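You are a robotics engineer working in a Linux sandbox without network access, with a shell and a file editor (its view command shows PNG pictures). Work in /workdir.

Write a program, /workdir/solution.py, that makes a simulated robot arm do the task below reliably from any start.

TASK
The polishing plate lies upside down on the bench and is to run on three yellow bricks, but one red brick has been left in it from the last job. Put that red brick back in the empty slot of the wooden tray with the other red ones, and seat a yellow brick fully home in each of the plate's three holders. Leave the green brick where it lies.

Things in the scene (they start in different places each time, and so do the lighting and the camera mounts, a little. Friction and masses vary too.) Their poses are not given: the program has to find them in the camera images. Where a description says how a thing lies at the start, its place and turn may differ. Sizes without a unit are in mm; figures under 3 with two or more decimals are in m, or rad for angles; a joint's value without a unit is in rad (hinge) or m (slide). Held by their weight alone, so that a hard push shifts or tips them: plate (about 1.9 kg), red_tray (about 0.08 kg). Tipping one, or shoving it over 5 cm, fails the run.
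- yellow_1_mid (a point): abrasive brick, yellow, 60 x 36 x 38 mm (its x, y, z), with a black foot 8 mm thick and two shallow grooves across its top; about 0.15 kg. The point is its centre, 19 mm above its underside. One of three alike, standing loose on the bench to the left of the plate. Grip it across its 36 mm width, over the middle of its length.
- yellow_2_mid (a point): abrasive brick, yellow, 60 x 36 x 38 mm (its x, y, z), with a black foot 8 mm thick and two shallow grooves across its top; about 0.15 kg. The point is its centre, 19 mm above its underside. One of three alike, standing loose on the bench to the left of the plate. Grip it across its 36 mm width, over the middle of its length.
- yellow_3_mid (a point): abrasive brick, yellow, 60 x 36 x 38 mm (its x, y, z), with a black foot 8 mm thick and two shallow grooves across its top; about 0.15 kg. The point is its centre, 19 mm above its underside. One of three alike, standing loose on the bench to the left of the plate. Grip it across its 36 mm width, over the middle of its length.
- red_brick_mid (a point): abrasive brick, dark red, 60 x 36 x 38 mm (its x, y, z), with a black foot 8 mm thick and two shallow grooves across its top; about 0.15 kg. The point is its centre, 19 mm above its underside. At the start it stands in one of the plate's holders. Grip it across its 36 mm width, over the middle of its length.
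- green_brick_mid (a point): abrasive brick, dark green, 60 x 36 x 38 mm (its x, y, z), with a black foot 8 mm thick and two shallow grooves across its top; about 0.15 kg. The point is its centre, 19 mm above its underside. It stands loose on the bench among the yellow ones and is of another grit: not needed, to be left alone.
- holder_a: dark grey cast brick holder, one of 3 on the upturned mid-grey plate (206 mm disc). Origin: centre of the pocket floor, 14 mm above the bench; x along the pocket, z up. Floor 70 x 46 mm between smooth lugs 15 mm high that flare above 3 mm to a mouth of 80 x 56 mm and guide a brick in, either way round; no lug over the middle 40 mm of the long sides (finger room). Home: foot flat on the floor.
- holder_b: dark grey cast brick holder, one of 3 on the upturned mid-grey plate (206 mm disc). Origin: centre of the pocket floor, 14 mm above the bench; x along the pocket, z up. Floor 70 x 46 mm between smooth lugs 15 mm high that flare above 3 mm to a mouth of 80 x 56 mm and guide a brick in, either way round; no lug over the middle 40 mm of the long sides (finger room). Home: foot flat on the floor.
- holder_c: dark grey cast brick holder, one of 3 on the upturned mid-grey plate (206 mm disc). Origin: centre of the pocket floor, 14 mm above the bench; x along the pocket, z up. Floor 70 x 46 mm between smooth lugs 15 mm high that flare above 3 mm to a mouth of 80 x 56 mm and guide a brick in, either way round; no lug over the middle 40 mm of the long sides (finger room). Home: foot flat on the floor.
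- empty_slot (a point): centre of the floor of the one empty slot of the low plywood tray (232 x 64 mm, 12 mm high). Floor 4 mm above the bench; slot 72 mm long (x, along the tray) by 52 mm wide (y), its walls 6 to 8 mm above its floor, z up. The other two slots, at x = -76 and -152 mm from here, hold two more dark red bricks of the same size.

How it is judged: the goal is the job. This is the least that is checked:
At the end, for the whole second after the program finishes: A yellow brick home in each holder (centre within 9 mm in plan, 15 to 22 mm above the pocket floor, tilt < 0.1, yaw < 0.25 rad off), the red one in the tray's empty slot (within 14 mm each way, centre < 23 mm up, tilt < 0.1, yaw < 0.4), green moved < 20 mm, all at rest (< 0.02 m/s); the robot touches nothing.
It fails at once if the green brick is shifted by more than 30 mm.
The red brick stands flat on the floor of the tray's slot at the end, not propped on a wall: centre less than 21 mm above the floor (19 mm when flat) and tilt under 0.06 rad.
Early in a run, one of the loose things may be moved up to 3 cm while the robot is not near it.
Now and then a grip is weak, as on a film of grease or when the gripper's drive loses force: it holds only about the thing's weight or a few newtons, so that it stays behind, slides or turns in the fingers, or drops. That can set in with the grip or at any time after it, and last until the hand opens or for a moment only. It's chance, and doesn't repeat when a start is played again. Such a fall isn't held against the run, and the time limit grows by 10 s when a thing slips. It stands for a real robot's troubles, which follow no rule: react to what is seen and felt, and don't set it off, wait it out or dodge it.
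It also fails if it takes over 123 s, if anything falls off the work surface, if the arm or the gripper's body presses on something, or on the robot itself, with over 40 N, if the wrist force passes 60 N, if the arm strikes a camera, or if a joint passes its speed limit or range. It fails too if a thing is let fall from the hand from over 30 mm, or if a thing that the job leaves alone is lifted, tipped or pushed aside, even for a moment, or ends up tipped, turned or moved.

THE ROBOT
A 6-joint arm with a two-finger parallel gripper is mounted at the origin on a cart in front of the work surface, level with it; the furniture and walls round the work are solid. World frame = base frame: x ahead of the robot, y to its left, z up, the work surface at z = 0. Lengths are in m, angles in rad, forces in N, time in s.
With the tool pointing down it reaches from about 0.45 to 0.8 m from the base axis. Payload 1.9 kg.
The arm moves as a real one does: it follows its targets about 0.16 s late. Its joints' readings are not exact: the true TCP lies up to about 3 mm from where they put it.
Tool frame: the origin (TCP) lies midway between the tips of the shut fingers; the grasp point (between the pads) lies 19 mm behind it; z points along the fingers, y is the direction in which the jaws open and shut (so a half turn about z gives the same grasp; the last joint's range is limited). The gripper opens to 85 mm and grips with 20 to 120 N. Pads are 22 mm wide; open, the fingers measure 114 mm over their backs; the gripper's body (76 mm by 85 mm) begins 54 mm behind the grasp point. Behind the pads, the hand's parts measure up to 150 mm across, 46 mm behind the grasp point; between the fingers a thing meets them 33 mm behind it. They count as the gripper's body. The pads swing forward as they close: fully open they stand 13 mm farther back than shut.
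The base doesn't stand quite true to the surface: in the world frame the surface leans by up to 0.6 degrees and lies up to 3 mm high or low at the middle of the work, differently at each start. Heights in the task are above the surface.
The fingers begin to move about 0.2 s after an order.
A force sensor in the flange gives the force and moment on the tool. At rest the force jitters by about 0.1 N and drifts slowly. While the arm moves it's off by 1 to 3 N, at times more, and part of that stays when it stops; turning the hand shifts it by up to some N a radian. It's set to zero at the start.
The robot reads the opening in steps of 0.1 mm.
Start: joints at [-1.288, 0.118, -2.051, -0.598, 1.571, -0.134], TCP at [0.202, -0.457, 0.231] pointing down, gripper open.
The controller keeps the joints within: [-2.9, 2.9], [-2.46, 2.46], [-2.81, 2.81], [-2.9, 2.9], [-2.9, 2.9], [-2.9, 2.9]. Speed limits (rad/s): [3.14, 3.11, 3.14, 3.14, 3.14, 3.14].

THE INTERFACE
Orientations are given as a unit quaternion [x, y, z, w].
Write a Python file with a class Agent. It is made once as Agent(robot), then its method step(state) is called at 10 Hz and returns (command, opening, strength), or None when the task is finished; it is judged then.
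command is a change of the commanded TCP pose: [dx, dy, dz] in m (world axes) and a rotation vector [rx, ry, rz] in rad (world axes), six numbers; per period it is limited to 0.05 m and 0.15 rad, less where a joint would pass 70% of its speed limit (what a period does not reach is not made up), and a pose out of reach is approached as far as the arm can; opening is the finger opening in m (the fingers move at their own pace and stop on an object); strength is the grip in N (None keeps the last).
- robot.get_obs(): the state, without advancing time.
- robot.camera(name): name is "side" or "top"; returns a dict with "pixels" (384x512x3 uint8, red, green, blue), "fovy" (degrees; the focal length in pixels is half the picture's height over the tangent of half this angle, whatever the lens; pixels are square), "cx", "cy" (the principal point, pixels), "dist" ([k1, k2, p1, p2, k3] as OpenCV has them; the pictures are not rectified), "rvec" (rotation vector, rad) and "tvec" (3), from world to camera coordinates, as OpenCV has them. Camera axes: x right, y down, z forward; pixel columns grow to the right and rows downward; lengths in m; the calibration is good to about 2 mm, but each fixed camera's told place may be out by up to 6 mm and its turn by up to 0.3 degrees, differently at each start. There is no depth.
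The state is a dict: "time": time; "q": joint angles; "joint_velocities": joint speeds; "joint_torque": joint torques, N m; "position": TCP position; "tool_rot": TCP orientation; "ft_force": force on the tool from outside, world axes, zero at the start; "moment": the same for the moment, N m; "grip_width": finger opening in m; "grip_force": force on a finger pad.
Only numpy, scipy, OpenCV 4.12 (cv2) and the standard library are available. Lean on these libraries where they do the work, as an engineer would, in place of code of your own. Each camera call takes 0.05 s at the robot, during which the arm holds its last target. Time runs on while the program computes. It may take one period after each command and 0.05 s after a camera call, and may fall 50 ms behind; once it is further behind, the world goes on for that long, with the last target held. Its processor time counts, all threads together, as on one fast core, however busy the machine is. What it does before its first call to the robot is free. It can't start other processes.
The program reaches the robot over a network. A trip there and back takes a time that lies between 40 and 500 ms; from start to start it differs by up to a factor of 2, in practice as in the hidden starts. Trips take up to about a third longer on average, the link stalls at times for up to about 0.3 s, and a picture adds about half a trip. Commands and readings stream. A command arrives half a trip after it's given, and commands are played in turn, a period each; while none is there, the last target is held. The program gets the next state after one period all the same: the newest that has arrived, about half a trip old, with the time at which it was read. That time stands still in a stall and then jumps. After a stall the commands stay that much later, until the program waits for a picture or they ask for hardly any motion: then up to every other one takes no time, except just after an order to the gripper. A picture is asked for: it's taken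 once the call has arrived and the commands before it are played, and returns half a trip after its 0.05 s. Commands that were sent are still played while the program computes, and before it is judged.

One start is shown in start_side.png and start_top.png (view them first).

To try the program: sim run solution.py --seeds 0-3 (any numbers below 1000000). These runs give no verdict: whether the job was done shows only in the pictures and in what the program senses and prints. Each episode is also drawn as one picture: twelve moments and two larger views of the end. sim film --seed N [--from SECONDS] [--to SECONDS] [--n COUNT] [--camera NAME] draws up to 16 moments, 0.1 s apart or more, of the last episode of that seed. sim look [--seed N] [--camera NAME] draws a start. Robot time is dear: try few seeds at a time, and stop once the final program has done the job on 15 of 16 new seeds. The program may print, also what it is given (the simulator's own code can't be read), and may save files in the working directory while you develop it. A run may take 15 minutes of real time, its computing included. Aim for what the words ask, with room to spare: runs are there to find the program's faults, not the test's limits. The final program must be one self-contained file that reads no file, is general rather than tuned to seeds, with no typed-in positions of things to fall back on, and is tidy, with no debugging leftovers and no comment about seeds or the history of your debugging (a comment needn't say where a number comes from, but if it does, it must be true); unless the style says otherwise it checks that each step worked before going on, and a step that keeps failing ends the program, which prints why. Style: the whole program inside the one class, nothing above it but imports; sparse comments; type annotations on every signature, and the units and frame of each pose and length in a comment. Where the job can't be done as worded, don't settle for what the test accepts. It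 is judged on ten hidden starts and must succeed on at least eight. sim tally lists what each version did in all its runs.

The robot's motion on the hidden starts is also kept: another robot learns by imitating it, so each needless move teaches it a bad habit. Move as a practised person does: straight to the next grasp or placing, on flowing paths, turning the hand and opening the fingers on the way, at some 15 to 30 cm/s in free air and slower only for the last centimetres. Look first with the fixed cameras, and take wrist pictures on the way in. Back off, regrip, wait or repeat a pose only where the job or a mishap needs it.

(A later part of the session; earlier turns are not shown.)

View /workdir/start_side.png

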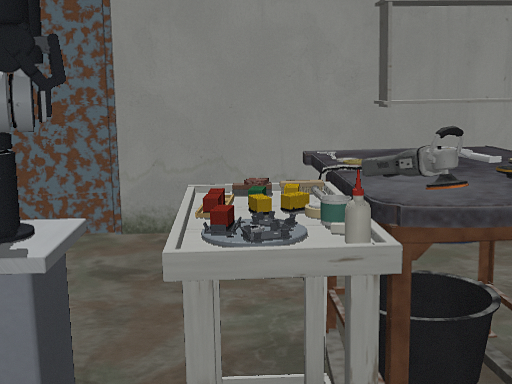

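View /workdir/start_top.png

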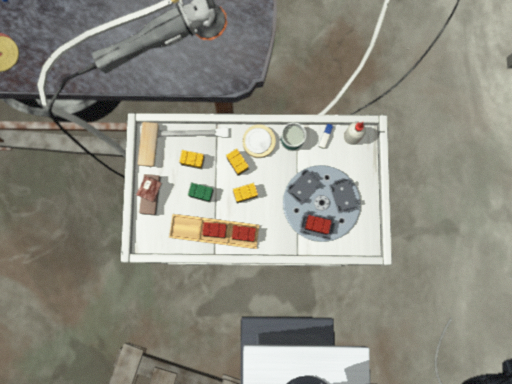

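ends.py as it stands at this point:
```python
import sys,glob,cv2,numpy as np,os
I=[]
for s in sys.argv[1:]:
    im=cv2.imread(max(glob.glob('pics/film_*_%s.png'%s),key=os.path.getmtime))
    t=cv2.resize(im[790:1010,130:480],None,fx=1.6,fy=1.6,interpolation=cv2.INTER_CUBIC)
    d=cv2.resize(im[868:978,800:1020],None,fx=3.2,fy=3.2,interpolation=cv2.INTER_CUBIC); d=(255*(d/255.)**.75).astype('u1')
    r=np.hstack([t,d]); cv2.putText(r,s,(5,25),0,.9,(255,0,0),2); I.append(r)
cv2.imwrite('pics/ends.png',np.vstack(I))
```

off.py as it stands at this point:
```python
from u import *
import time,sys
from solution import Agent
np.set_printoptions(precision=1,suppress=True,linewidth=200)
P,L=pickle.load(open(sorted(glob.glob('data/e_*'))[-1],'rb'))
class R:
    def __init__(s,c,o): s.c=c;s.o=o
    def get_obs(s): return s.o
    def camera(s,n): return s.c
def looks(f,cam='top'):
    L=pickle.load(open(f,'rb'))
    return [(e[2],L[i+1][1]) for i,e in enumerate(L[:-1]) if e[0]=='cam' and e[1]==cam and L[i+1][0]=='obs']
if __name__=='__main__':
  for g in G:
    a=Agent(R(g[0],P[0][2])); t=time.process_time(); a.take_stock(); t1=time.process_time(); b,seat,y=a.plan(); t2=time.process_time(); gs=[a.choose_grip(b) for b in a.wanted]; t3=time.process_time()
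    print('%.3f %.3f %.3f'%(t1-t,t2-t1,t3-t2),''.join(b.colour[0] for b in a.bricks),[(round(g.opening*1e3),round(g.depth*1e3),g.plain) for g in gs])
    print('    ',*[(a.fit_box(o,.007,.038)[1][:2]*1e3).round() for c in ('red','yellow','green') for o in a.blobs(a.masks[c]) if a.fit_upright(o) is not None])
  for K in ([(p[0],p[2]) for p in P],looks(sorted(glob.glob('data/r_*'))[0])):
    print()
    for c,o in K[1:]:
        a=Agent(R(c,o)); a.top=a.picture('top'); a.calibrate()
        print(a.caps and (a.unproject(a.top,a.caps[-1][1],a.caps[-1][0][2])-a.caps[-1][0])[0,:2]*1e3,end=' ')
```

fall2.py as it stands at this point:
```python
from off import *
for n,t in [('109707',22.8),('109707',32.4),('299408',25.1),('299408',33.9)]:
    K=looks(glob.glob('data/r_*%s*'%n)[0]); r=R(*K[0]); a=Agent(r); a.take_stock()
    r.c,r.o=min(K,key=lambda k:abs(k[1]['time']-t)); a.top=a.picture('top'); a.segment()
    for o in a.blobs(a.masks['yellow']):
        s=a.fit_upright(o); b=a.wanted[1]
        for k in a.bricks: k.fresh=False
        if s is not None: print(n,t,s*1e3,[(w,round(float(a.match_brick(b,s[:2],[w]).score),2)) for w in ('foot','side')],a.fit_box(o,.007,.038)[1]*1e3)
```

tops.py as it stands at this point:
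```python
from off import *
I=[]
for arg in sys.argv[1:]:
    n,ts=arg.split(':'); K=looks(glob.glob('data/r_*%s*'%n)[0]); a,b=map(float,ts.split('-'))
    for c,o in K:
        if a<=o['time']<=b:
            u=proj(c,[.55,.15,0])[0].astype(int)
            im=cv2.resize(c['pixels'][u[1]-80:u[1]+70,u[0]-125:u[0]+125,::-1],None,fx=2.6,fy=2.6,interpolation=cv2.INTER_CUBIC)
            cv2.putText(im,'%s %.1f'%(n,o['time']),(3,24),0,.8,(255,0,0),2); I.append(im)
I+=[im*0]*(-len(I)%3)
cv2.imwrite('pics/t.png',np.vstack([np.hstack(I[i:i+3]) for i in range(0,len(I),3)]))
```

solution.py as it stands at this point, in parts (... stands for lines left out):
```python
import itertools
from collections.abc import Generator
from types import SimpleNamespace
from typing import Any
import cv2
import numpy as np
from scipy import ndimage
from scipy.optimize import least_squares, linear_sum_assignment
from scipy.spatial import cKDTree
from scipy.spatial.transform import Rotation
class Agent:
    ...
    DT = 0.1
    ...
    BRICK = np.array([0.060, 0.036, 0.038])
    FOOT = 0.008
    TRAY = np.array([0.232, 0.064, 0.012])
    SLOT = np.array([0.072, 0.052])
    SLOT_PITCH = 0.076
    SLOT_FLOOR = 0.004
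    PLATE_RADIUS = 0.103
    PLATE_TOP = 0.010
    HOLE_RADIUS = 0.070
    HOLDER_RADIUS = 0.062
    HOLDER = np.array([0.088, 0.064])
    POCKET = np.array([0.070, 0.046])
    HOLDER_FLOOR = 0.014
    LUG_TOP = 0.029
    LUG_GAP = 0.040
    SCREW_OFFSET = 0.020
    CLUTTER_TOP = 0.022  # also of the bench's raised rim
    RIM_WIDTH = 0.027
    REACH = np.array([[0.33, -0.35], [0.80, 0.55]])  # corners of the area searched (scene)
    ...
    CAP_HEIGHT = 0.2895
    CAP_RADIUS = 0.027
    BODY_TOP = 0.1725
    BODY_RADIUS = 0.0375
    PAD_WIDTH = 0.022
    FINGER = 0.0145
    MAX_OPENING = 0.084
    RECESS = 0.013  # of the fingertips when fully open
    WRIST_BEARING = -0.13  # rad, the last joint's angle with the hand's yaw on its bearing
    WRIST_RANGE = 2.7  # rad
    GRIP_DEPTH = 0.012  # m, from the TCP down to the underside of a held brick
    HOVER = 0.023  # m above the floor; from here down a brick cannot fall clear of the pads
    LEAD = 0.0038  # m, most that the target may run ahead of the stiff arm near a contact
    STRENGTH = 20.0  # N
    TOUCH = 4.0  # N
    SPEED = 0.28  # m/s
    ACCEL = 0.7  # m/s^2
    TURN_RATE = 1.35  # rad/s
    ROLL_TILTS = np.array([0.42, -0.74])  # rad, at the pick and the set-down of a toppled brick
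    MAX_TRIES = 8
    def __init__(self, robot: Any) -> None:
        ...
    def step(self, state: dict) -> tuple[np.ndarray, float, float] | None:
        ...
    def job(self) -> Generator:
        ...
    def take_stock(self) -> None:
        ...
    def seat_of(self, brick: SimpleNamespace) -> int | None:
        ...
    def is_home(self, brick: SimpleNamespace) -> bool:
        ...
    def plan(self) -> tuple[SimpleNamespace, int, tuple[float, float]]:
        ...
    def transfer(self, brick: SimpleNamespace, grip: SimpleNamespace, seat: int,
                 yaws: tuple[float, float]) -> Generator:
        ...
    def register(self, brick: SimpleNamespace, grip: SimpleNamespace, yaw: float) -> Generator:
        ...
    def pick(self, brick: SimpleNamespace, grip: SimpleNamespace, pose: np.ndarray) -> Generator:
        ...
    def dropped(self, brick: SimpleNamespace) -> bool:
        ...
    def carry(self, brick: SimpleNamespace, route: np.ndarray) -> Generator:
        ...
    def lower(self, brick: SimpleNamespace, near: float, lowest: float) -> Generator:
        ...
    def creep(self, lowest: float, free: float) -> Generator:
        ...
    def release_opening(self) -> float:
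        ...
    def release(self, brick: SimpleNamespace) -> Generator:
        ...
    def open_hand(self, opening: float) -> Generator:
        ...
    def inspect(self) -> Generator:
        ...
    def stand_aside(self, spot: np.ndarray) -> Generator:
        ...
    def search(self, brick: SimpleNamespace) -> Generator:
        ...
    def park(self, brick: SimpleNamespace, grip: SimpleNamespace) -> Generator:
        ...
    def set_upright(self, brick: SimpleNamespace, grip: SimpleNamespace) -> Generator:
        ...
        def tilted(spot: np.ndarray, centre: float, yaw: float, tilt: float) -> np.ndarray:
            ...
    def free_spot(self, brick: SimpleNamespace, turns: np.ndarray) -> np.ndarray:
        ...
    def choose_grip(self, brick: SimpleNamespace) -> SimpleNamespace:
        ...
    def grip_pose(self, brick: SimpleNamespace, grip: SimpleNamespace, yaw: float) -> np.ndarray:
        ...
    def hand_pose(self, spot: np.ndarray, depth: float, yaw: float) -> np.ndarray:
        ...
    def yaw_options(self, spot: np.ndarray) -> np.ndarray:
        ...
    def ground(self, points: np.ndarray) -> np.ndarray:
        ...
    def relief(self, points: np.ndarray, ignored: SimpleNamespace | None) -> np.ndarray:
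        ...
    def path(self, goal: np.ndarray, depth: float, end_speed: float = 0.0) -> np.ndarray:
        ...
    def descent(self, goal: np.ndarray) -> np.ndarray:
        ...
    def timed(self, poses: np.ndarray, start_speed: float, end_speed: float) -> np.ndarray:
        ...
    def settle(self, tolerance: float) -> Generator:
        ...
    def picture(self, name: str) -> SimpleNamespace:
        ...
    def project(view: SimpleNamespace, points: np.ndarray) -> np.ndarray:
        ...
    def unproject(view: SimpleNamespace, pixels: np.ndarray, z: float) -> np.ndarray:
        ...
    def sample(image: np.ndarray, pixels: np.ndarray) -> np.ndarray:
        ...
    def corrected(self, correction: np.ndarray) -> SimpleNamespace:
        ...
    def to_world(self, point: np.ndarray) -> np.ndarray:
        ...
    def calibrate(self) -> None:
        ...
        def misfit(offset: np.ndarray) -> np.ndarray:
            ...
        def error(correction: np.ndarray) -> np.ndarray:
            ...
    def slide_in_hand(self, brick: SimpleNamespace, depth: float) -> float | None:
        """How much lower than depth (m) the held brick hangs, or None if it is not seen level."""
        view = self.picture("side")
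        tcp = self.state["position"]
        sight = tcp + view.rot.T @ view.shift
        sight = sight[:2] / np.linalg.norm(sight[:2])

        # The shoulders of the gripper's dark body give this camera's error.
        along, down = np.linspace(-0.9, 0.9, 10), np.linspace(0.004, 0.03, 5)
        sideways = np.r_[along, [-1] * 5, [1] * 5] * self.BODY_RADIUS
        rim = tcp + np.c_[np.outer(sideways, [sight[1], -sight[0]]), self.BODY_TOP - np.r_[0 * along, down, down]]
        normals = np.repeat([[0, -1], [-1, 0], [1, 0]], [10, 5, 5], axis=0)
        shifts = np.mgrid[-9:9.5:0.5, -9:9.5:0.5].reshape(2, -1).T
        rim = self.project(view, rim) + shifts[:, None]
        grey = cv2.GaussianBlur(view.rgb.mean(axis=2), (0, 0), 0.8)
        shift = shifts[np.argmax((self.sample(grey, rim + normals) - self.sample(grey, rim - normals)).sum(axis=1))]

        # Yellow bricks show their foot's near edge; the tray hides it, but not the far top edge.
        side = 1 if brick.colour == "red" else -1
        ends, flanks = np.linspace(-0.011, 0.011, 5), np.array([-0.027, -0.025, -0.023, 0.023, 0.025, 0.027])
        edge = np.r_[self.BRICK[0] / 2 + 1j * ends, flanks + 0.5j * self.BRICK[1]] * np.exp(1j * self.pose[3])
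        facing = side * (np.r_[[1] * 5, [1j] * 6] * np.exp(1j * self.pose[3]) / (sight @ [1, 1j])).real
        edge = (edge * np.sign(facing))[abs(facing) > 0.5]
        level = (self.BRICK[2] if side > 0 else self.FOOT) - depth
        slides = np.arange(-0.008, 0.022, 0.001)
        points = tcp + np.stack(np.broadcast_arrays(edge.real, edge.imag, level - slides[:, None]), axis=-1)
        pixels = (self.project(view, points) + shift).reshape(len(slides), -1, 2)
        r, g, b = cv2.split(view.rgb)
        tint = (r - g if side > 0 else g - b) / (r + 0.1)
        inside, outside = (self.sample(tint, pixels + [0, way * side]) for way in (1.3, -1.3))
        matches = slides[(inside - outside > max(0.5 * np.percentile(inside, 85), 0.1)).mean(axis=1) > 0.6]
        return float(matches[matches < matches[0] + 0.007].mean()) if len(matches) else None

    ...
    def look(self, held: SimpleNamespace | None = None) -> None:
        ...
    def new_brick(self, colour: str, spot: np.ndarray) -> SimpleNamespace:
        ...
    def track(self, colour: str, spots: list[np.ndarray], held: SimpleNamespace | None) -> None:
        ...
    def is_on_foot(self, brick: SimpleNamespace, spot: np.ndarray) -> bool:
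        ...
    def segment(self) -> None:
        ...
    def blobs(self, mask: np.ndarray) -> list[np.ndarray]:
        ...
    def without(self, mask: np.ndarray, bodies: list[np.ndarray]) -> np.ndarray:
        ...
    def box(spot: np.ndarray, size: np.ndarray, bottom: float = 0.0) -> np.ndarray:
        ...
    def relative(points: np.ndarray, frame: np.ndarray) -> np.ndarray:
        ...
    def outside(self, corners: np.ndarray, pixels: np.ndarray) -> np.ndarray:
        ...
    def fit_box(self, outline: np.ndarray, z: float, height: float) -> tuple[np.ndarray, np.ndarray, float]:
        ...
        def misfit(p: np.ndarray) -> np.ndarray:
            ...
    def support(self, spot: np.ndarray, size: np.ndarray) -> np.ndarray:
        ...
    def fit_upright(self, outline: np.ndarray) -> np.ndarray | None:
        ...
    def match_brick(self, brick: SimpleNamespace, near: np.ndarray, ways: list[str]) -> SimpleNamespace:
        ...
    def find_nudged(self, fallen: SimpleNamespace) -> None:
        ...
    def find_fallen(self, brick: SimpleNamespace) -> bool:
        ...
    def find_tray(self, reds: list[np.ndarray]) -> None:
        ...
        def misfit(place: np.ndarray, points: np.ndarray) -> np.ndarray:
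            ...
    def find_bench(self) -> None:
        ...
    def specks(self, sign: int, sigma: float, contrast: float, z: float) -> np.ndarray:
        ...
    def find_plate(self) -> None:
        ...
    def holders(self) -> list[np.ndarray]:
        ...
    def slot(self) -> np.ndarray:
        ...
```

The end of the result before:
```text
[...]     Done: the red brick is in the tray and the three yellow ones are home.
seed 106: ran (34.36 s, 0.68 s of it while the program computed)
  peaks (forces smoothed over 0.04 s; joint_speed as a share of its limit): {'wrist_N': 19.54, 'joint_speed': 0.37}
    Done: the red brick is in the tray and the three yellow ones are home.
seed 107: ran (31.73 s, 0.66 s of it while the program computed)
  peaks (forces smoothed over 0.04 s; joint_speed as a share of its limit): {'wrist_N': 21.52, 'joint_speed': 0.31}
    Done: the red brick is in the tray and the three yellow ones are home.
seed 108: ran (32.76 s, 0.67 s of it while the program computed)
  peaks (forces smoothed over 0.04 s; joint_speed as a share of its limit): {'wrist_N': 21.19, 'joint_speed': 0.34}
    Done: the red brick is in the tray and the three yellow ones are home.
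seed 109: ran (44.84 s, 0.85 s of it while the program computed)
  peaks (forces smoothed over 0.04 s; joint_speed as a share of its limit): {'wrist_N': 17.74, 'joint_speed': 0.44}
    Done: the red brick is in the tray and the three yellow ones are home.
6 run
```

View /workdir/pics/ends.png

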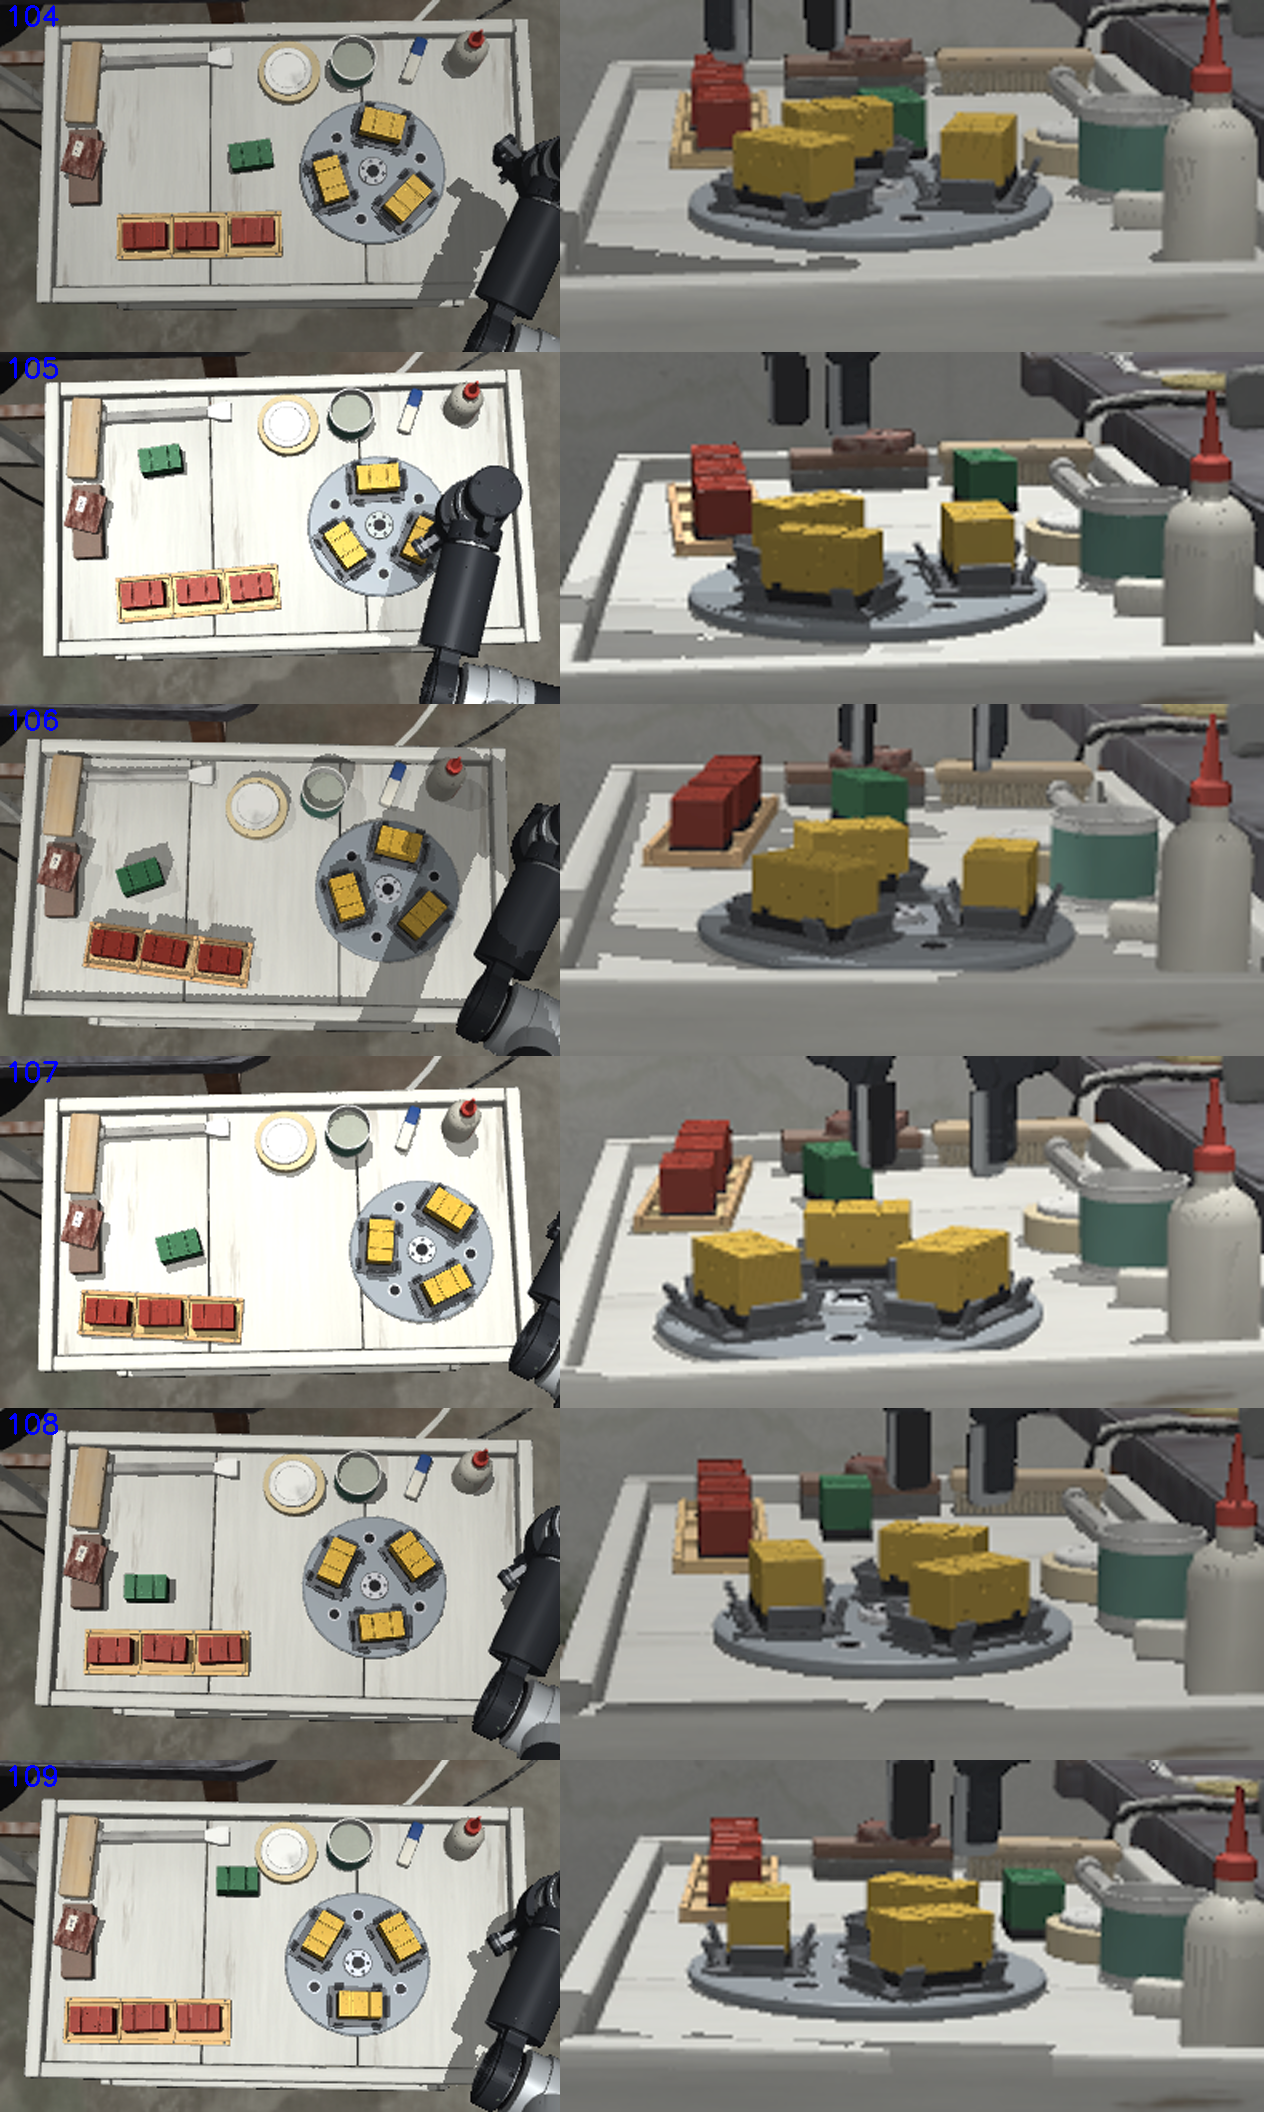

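```bash
cd /workdir; sim film --seed 109 --from 0 --to 44 --n 16 --camera top; ls -t pics | head -1; cp pics/$(ls -t pics | head -1) pics/f.png
```

View /workdir/pics/f.png

```text
picture: /workdir/pics/part_0_109.png
part_0_109.png
```

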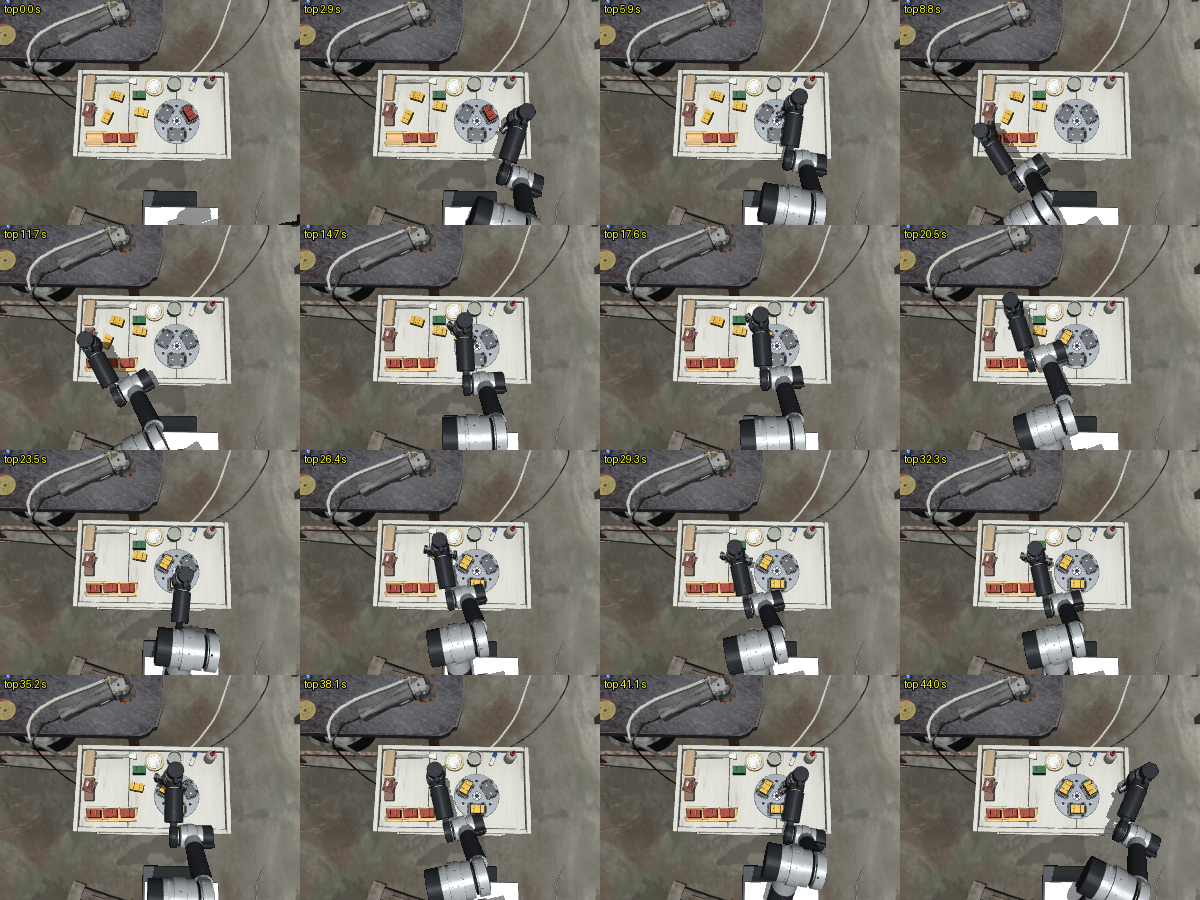

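```bash
cd /workdir; sim run solution.py --seeds 110-115 | grep -v "drawn\|printed:"; python3 ends.py 110 111 112 113 114 115
```

View /workdir/pics/ends.png

```text
seed 110: ran (35.03 s, 0.64 s of it while the program computed)
  peaks (forces smoothed over 0.04 s; joint_speed as a share of its limit): {'wrist_N': 24.1, 'joint_speed': 0.34}
    Done: the red brick is in the tray and the three yellow ones are home.
seed 111: ran (32.16 s, 0.64 s of it while the program computed)
  peaks (forces smoothed over 0.04 s; joint_speed as a share of its limit): {'wrist_N': 22.82, 'joint_speed': 0.4}
    Done: the red brick is in the tray and the three yellow ones are home.
seed 112: ran (43.8 s, 0.88 s of it while the program computed)
  peaks (forces smoothed over 0.04 s; joint_speed as a share of its limit): {'wrist_N': 20.25, 'joint_speed': 0.41}
    Done: the red brick is in the tray and the three yellow ones are home.
seed 113: ran (38.77 s, 0.57 s of it while the program computed)
  peaks (forces smoothed over 0.04 s; joint_speed as a share of its limit): {'wrist_N': 30.44, 'joint_speed': 0.37}
    A yellow brick slipped out at 26.5 s.
    Done: the red brick is in the tray and the three yellow ones are home.
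seed 114: ran (32.77 s, 0.68 s of it while the program computed)
  peaks (forces smoothed over 0.04 s; joint_speed as a share of its limit): {'wrist_N': 16.32, 'joint_speed': 0.33}
    Done: the red brick is in the tray and the three yellow ones are home.
seed 115: ran (32.54 s, 0.78 s of it while the program computed)
  peaks (forces smoothed over 0.04 s; joint_speed as a share of its limit): {'wrist_N': 17.04, 'joint_speed': 0.38}
    Done: the red brick is in the tray and the three yellow ones are home.
6 run
```

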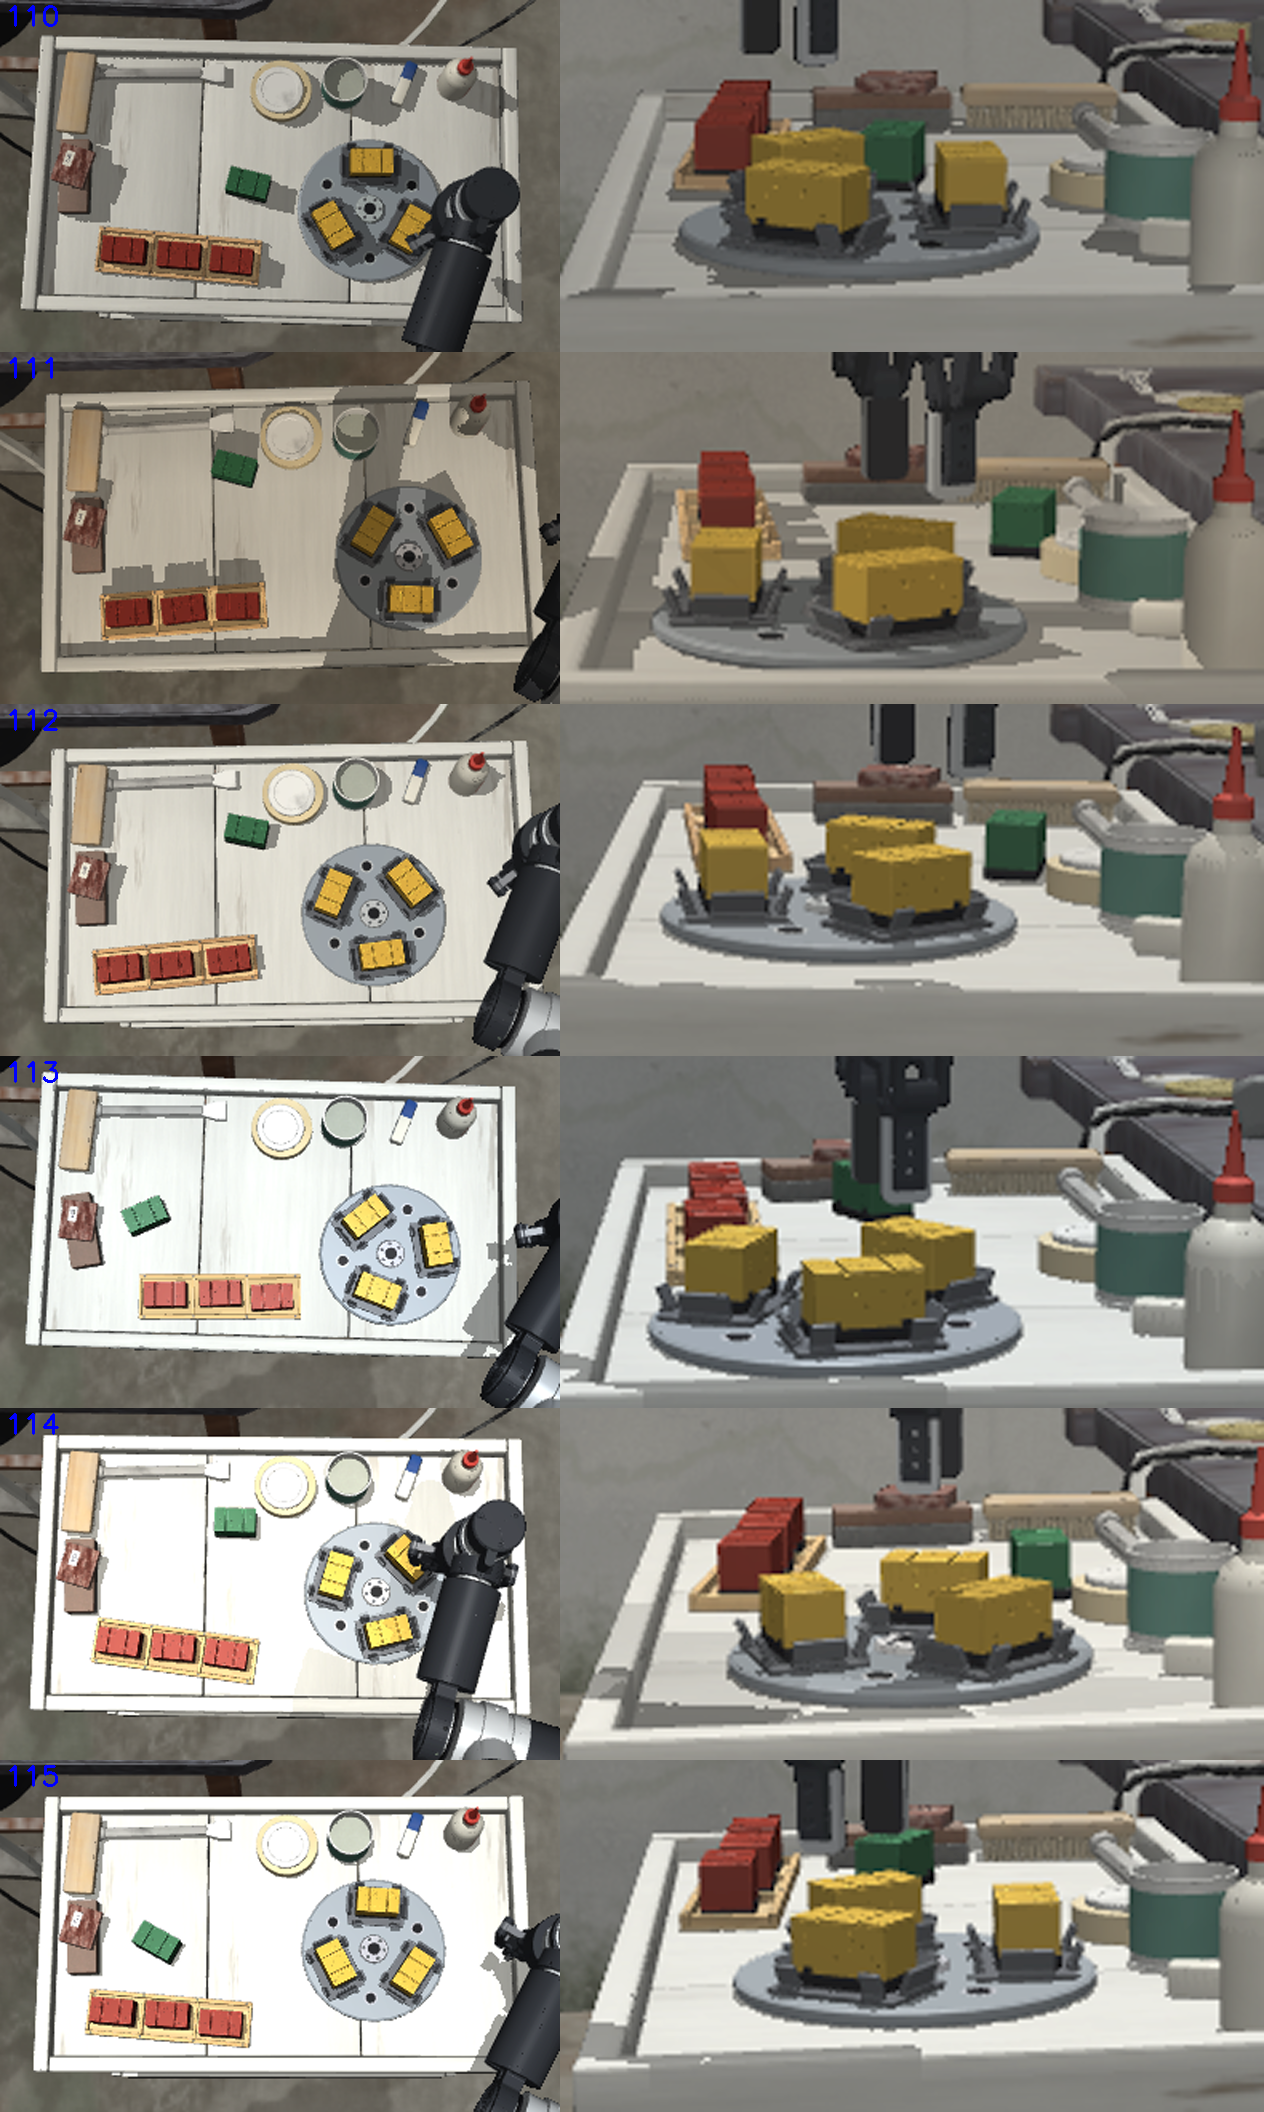

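```bash
cd /workdir; cat > green.py <<'E'
import subprocess,cv2,numpy as np,re
for s in range(100,116):
    out=subprocess.run(['sim','film','--seed',str(s),'--n','16','--camera','top'],capture_output=True,text=True).stdout
    im=cv2.imread(re.search(r'/\S+png',out).group()); h,w=im.shape[0]//4,im.shape[1]//4
    if s in(112,113): cv2.imwrite('pics/f%d.png'%s,im)
    c=[]
    for t in (im[:h,:w],im[3*h:,3*w:]):
        hsv=cv2.cvtColor(t,cv2.COLOR_BGR2HSV); m=((hsv[...,0]>55)&(hsv[...,0]<78)&(hsv[...,1]>60)).astype('u1')
        n,l,st,ce=cv2.connectedComponentsWithStats(m); i=1+np.argmax(st[1:,4]); c.append(ce[i])
    print(s,'green moved ~%.1f mm'%(np.linalg.norm(c[0]-c[1])*2.6*512/w),end='; ')
E
python3 green.py; echo; sim tally | tail -25
```

View /workdir/pics/f112.png

```text
100 green moved ~0.0 mm; 101 green moved ~0.0 mm; 102 green moved ~0.0 mm; 103 green moved ~0.0 mm; 104 green moved ~0.0 mm; 105 green moved ~0.0 mm; 106 green moved ~0.0 mm; 107 green moved ~0.0 mm; 108 green moved ~0.0 mm; 109 green moved ~0.0 mm; 110 green moved ~0.0 mm; 111 green moved ~0.0 mm; 112 green moved ~0.0 mm; 113 green moved ~0.0 mm; 114 green moved ~0.0 mm; 115 green moved ~0.0 mm; 
version 1, grab.py: 4 runs, on seeds 0-3; peak wrist force 0 N, highest fall 0 mm, largest shift of a thing to be left alone 0 mm
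version 2, ex.py: 1 runs, on seeds 0; peak wrist force 1 N, highest fall 0 mm, largest shift of a thing to be left alone 0 mm
version 3, grab.py: 12 runs, on seeds 4-15; peak wrist force 0 N, highest fall 0 mm, largest shift of a thing to be left alone 0 mm
version 4, dev.py: 1 runs, on seeds 0; peak wrist force 57 N, highest fall 0 mm, largest shift of a thing to be left alone 0 mm
version 5, dev.py: 4 runs, on seeds 0-3; peak wrist force 25 N, highest fall 0 mm, largest shift of a thing to be left alone 0 mm
version 6, dinj.py: 4 runs, on seeds 4-7; peak wrist force 61 N, highest fall 44 mm, largest shift of a thing to be left alone 8 mm
version 7, dinj.py: 2 runs, on seeds 4,7; peak wrist force 20 N, highest fall 26 mm, largest shift of a thing to be left alone 4 mm
version 8, dinj.py: 3 runs, on seeds 8-10; peak wrist force 24 N, highest fall 59 mm, largest shift of a thing to be left alone 10 mm
version 9, dinj.py: 1 runs, on seeds 7; peak wrist force 24 N, highest fall 20 mm, largest shift of a thing to be left alone 4 mm
version 10, dinj.py: 2 runs, on seeds 9-10; peak wrist force 23 N, highest fall 38 mm, largest shift of a thing to be left alone 0 mm
version 11, dinj2.py: 1 runs, on seeds 11; peak wrist force 22 N, highest fall 0 mm, largest shift of a thing to be left alone 0 mm
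version 12, solution.py as it stands: 16 runs, on seeds 100-115; peak wrist force 30 N, highest fall 0 mm, largest shift of a thing to be left alone 0 mm
```

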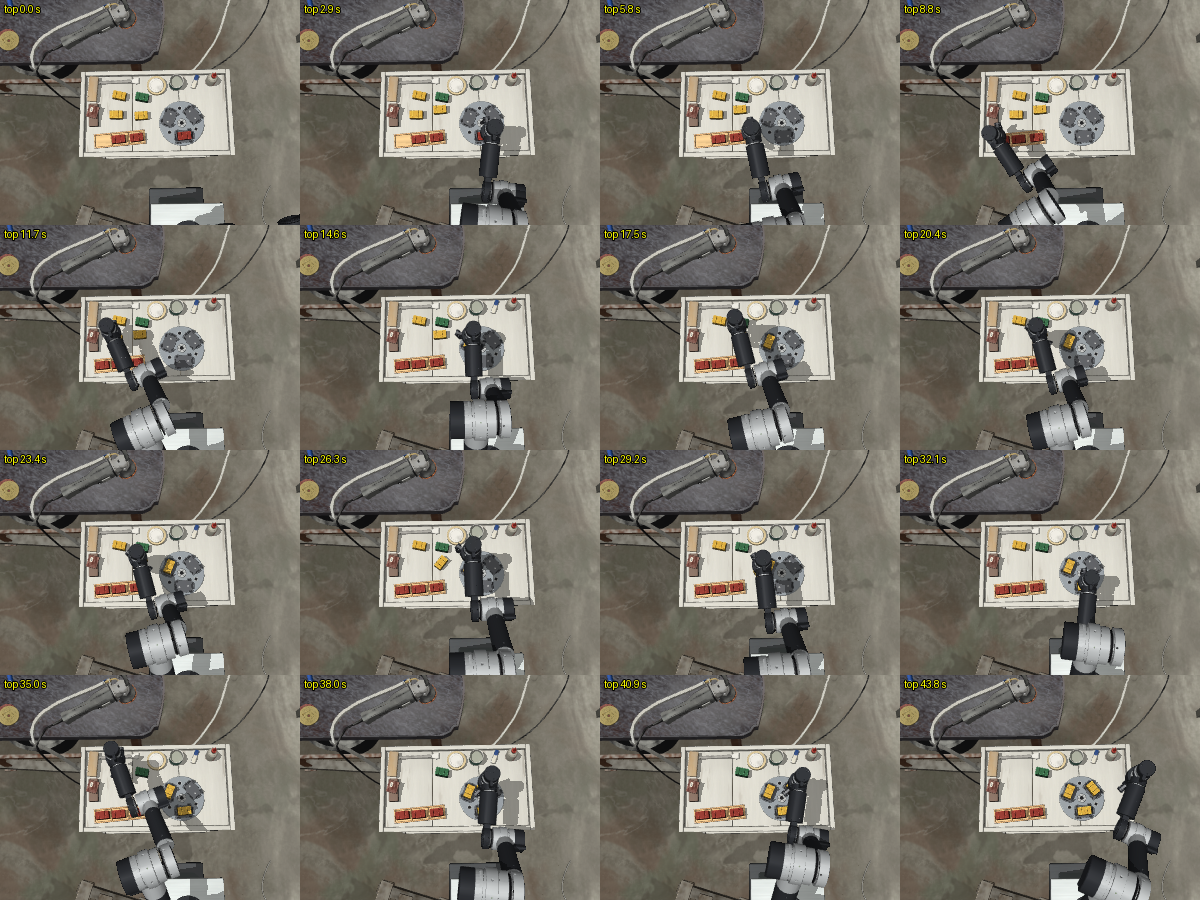

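```bash
cd /workdir; cat > shift.py <<'E'
from off import *
I=[]
for n in ('181839','143449','299408','109707','248339','272092'):
    K=looks(glob.glob('data/r_*%s*'%n)[0]); r=R(*K[0]); a=Agent(r); a.take_stock()
    keep=[b for b in a.bricks if not any(b is w for w in a.wanted)]; last=[b.spot.copy() for b in keep]; tr=a.tray.copy()
    for k in K[1:]:
        r.c,r.o=k; a.look()
        for i,b in enumerate(keep):
            if np.linalg.norm((b.spot-last[i])[:2])>.003: print(n,round(k[1]['time'],1),b.colour,(b.spot-last[i])[:2]*1e3); last[i]=b.spot.copy()
        if np.linalg.norm((a.tray-tr)[:2])>.003: print(n,round(k[1]['time'],1),'tray',(a.tray-tr)*1e3); tr=a.tray.copy()
    d=np.abs(K[-1][0]['pixels'].astype(int)-K[0][0]['pixels']).max(2)*3
    u=proj(K[0][0],[.55,.15,0])[0].astype(int); sl=np.s_[u[1]-80:u[1]+70,u[0]-125:u[0]+135]
    im=K[-1][0]['pixels'][...,::-1]*.45; im[...,2]+=d
    im=cv2.resize(im.clip(0,255).astype('u1')[sl],None,fx=2.5,fy=2.5); cv2.putText(im,n,(3,20),0,.7,(255,255,0),2); I.append(im)
cv2.imwrite('pics/t.png',np.vstack([np.hstack(I[:3]),np.hstack(I[3:])]))
E
python3 shift.py
```

View /workdir/pics/t.png

```text
181839 8.3 red [-3.2  0.2]
248339 16.1 tray [-0.1  3.4 -2.4]
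248339 20.0 tray [ 0.  -3.4  2.6]
248339 46.6 tray [-0.7  3.9 -2.1]
248339 53.0 tray [ 0.9 -3.7  3.4]
248339 55.1 tray [-0.3  3.1 -3.3]
248339 59.3 tray [ 0.4 -3.1  4.9]
272092 8.2 red [-3.1  0.2]
```

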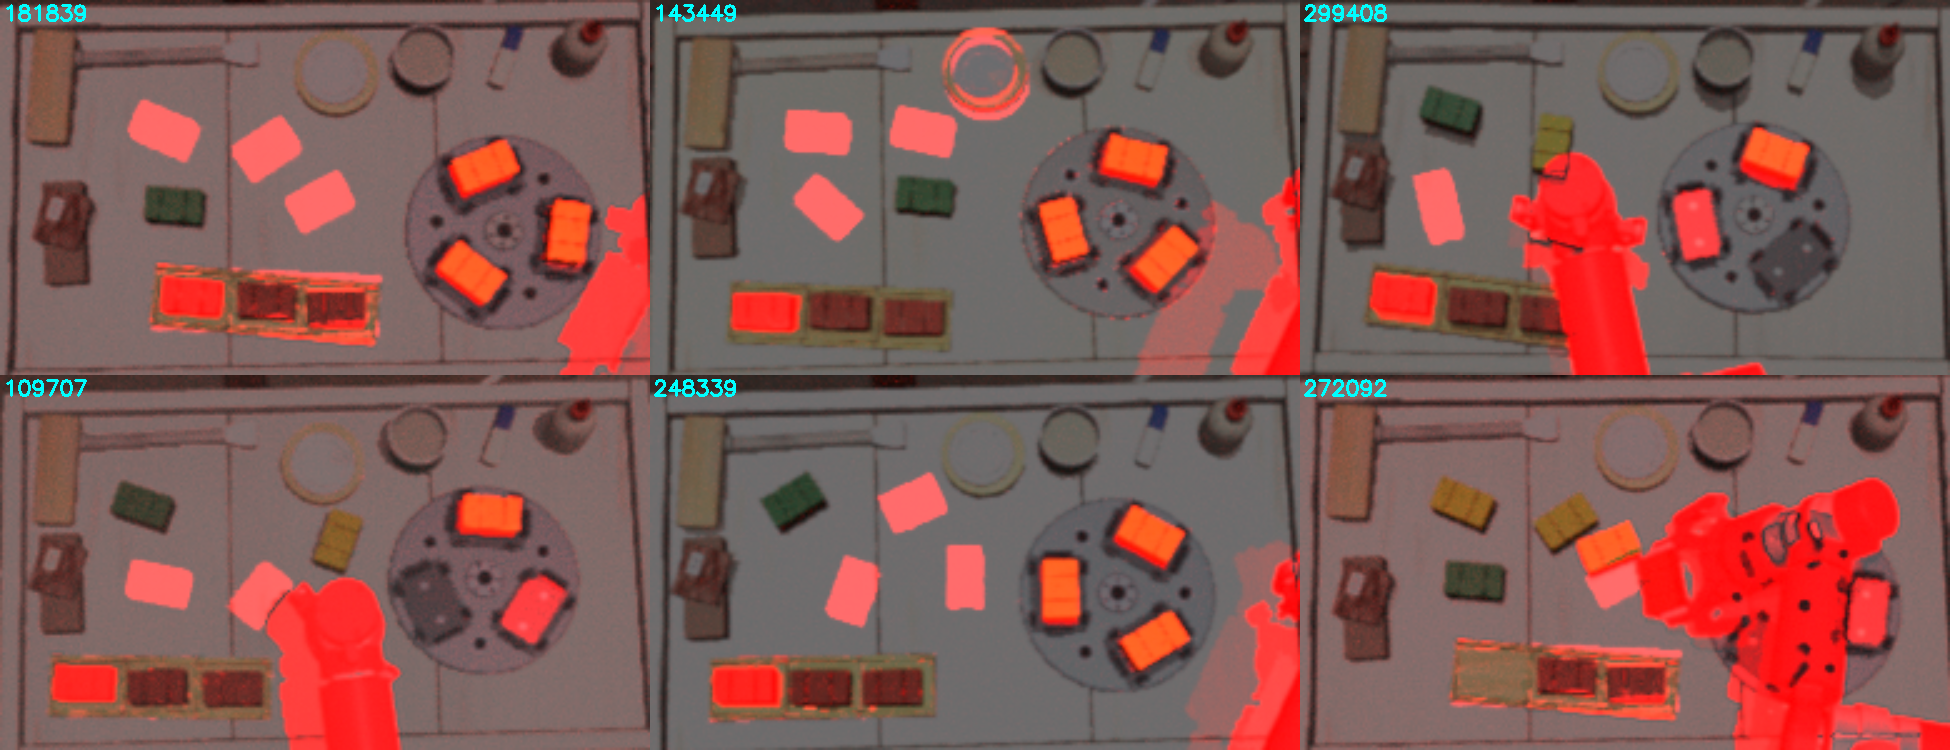

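```bash
cd /workdir; python3 - <<'E'
from off import *
for f in sorted(glob.glob('data/r_*')):
    K=looks(f); r=R(*K[0]); a=Agent(r); a.take_stock(); t=a.tray.copy()
    for k in K[1:3]: r.c,r.o=k; a.look()
    print((a.tray-t)[:2]*1e3,end=' ')
E
echo; python3 tops.py 143449:15-38
```

View /workdir/pics/t.png

```text
[-0.1 -0.6] [-0.1  0.1] [-0. -0.] [-0.1 -0.6] [-0.1 -0.1] [-0.1 -0.4] [0. 0.] [-0.1 -0.2] [0. 0.] [0. 0.] [-0.1 -0.2] [-0.1 -1.2] [-0.   0.1] [-0.1  0. ] [-0.1 -0.4] [-0. -0.] [-0.   0.1] [0.  0.2]
```

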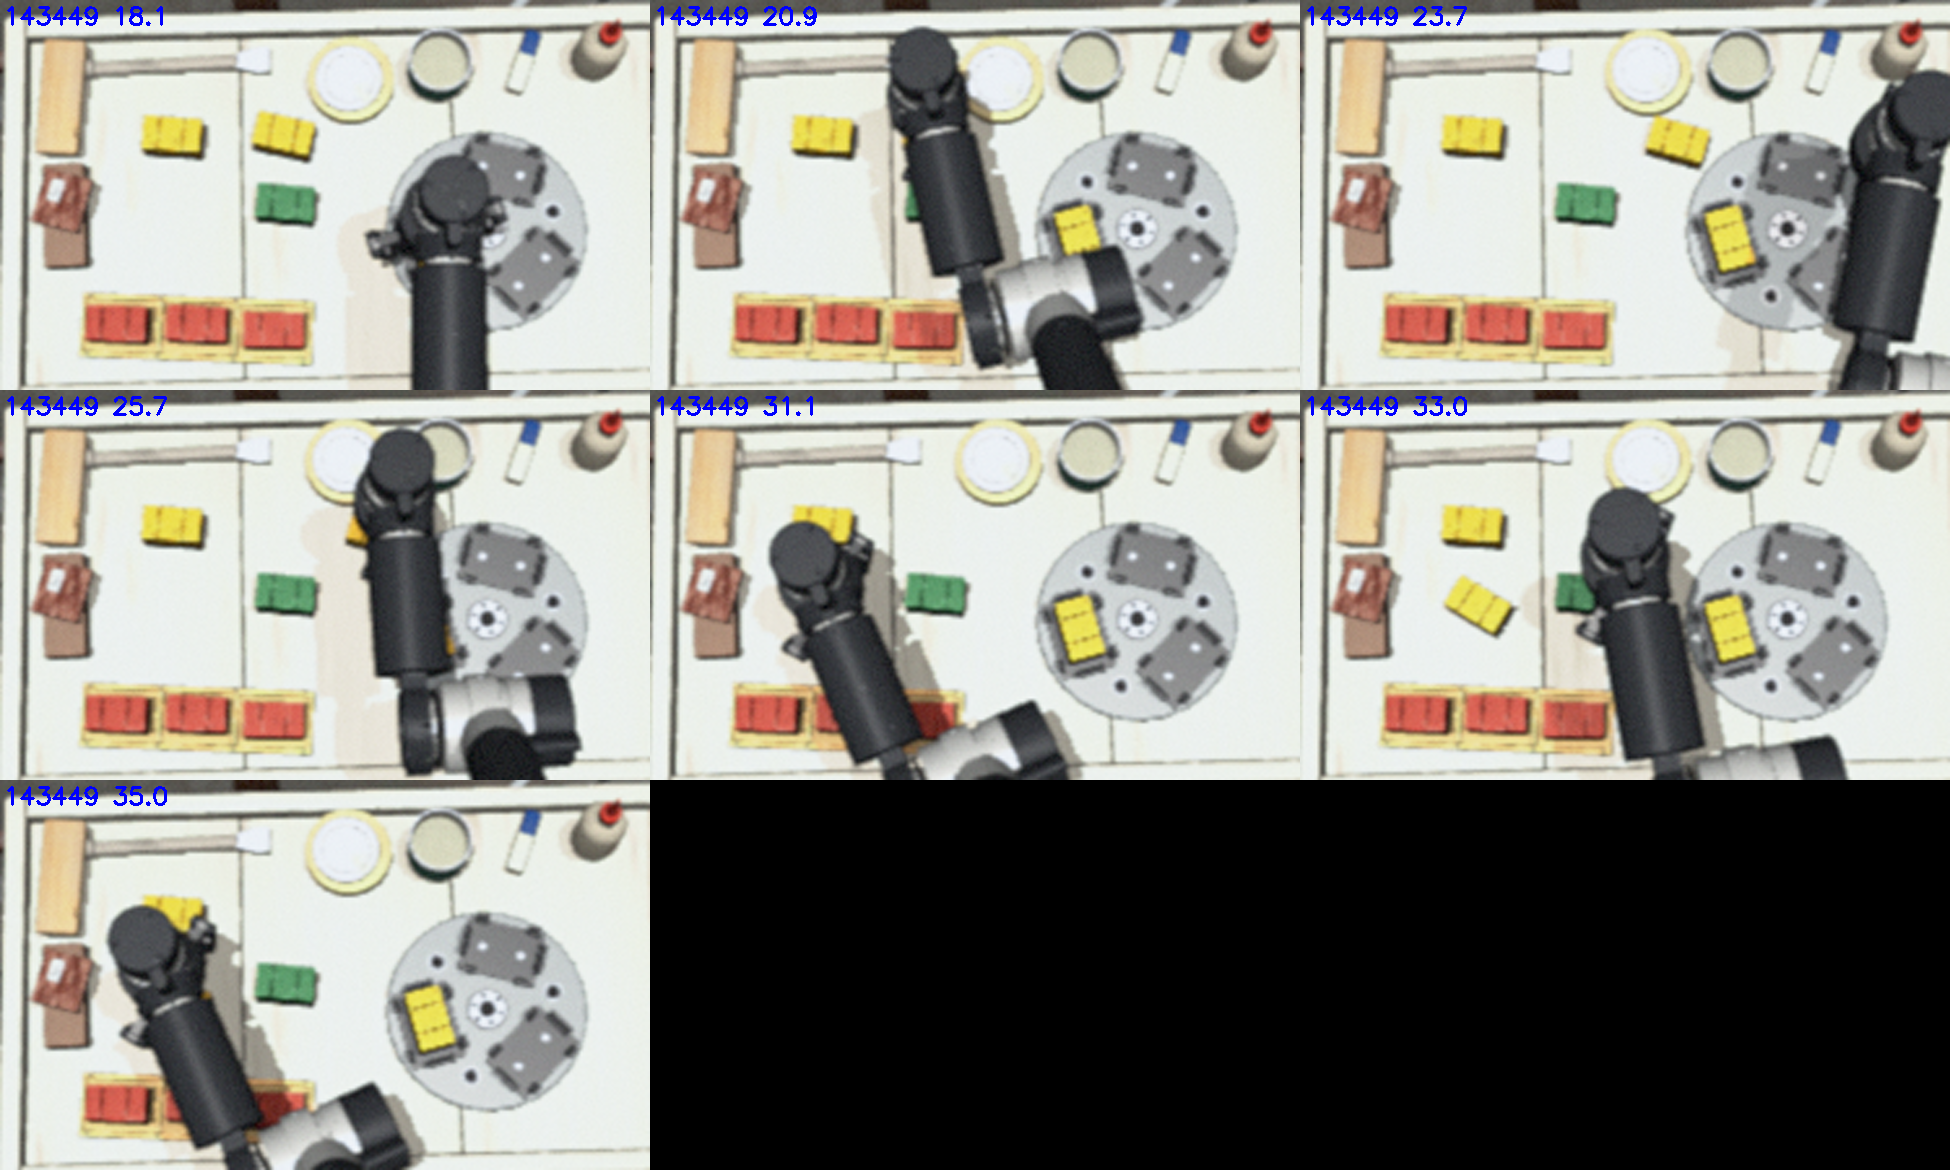

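```bash
cd /workdir; python3 - <<'E'
import ast
s=open('solution.py').read()
t=s.replace("# Yellow bricks show their foot's near edge; the tray hides it, but not the far top edge.","# A yellow brick shows its foot's near edge; a red one, behind the tray's bricks, its far top edge.")
assert t!=s and ast.dump(ast.parse(s))==ast.dump(ast.parse(t))
open('solution.py','w').write(t); print('code identical')
E
mkdir -p scratch; for f in *.py; do [ $f = solution.py ] || mv $f scratch/; done; mv data scratch/; rm -rf __pycache__; python3 -B -c "import solution; print(solution.Agent)"; ls
```

```text
code identical
<class 'solution.Agent'>
pics
scratch
solution.py
start_side.png
start_top.png
```

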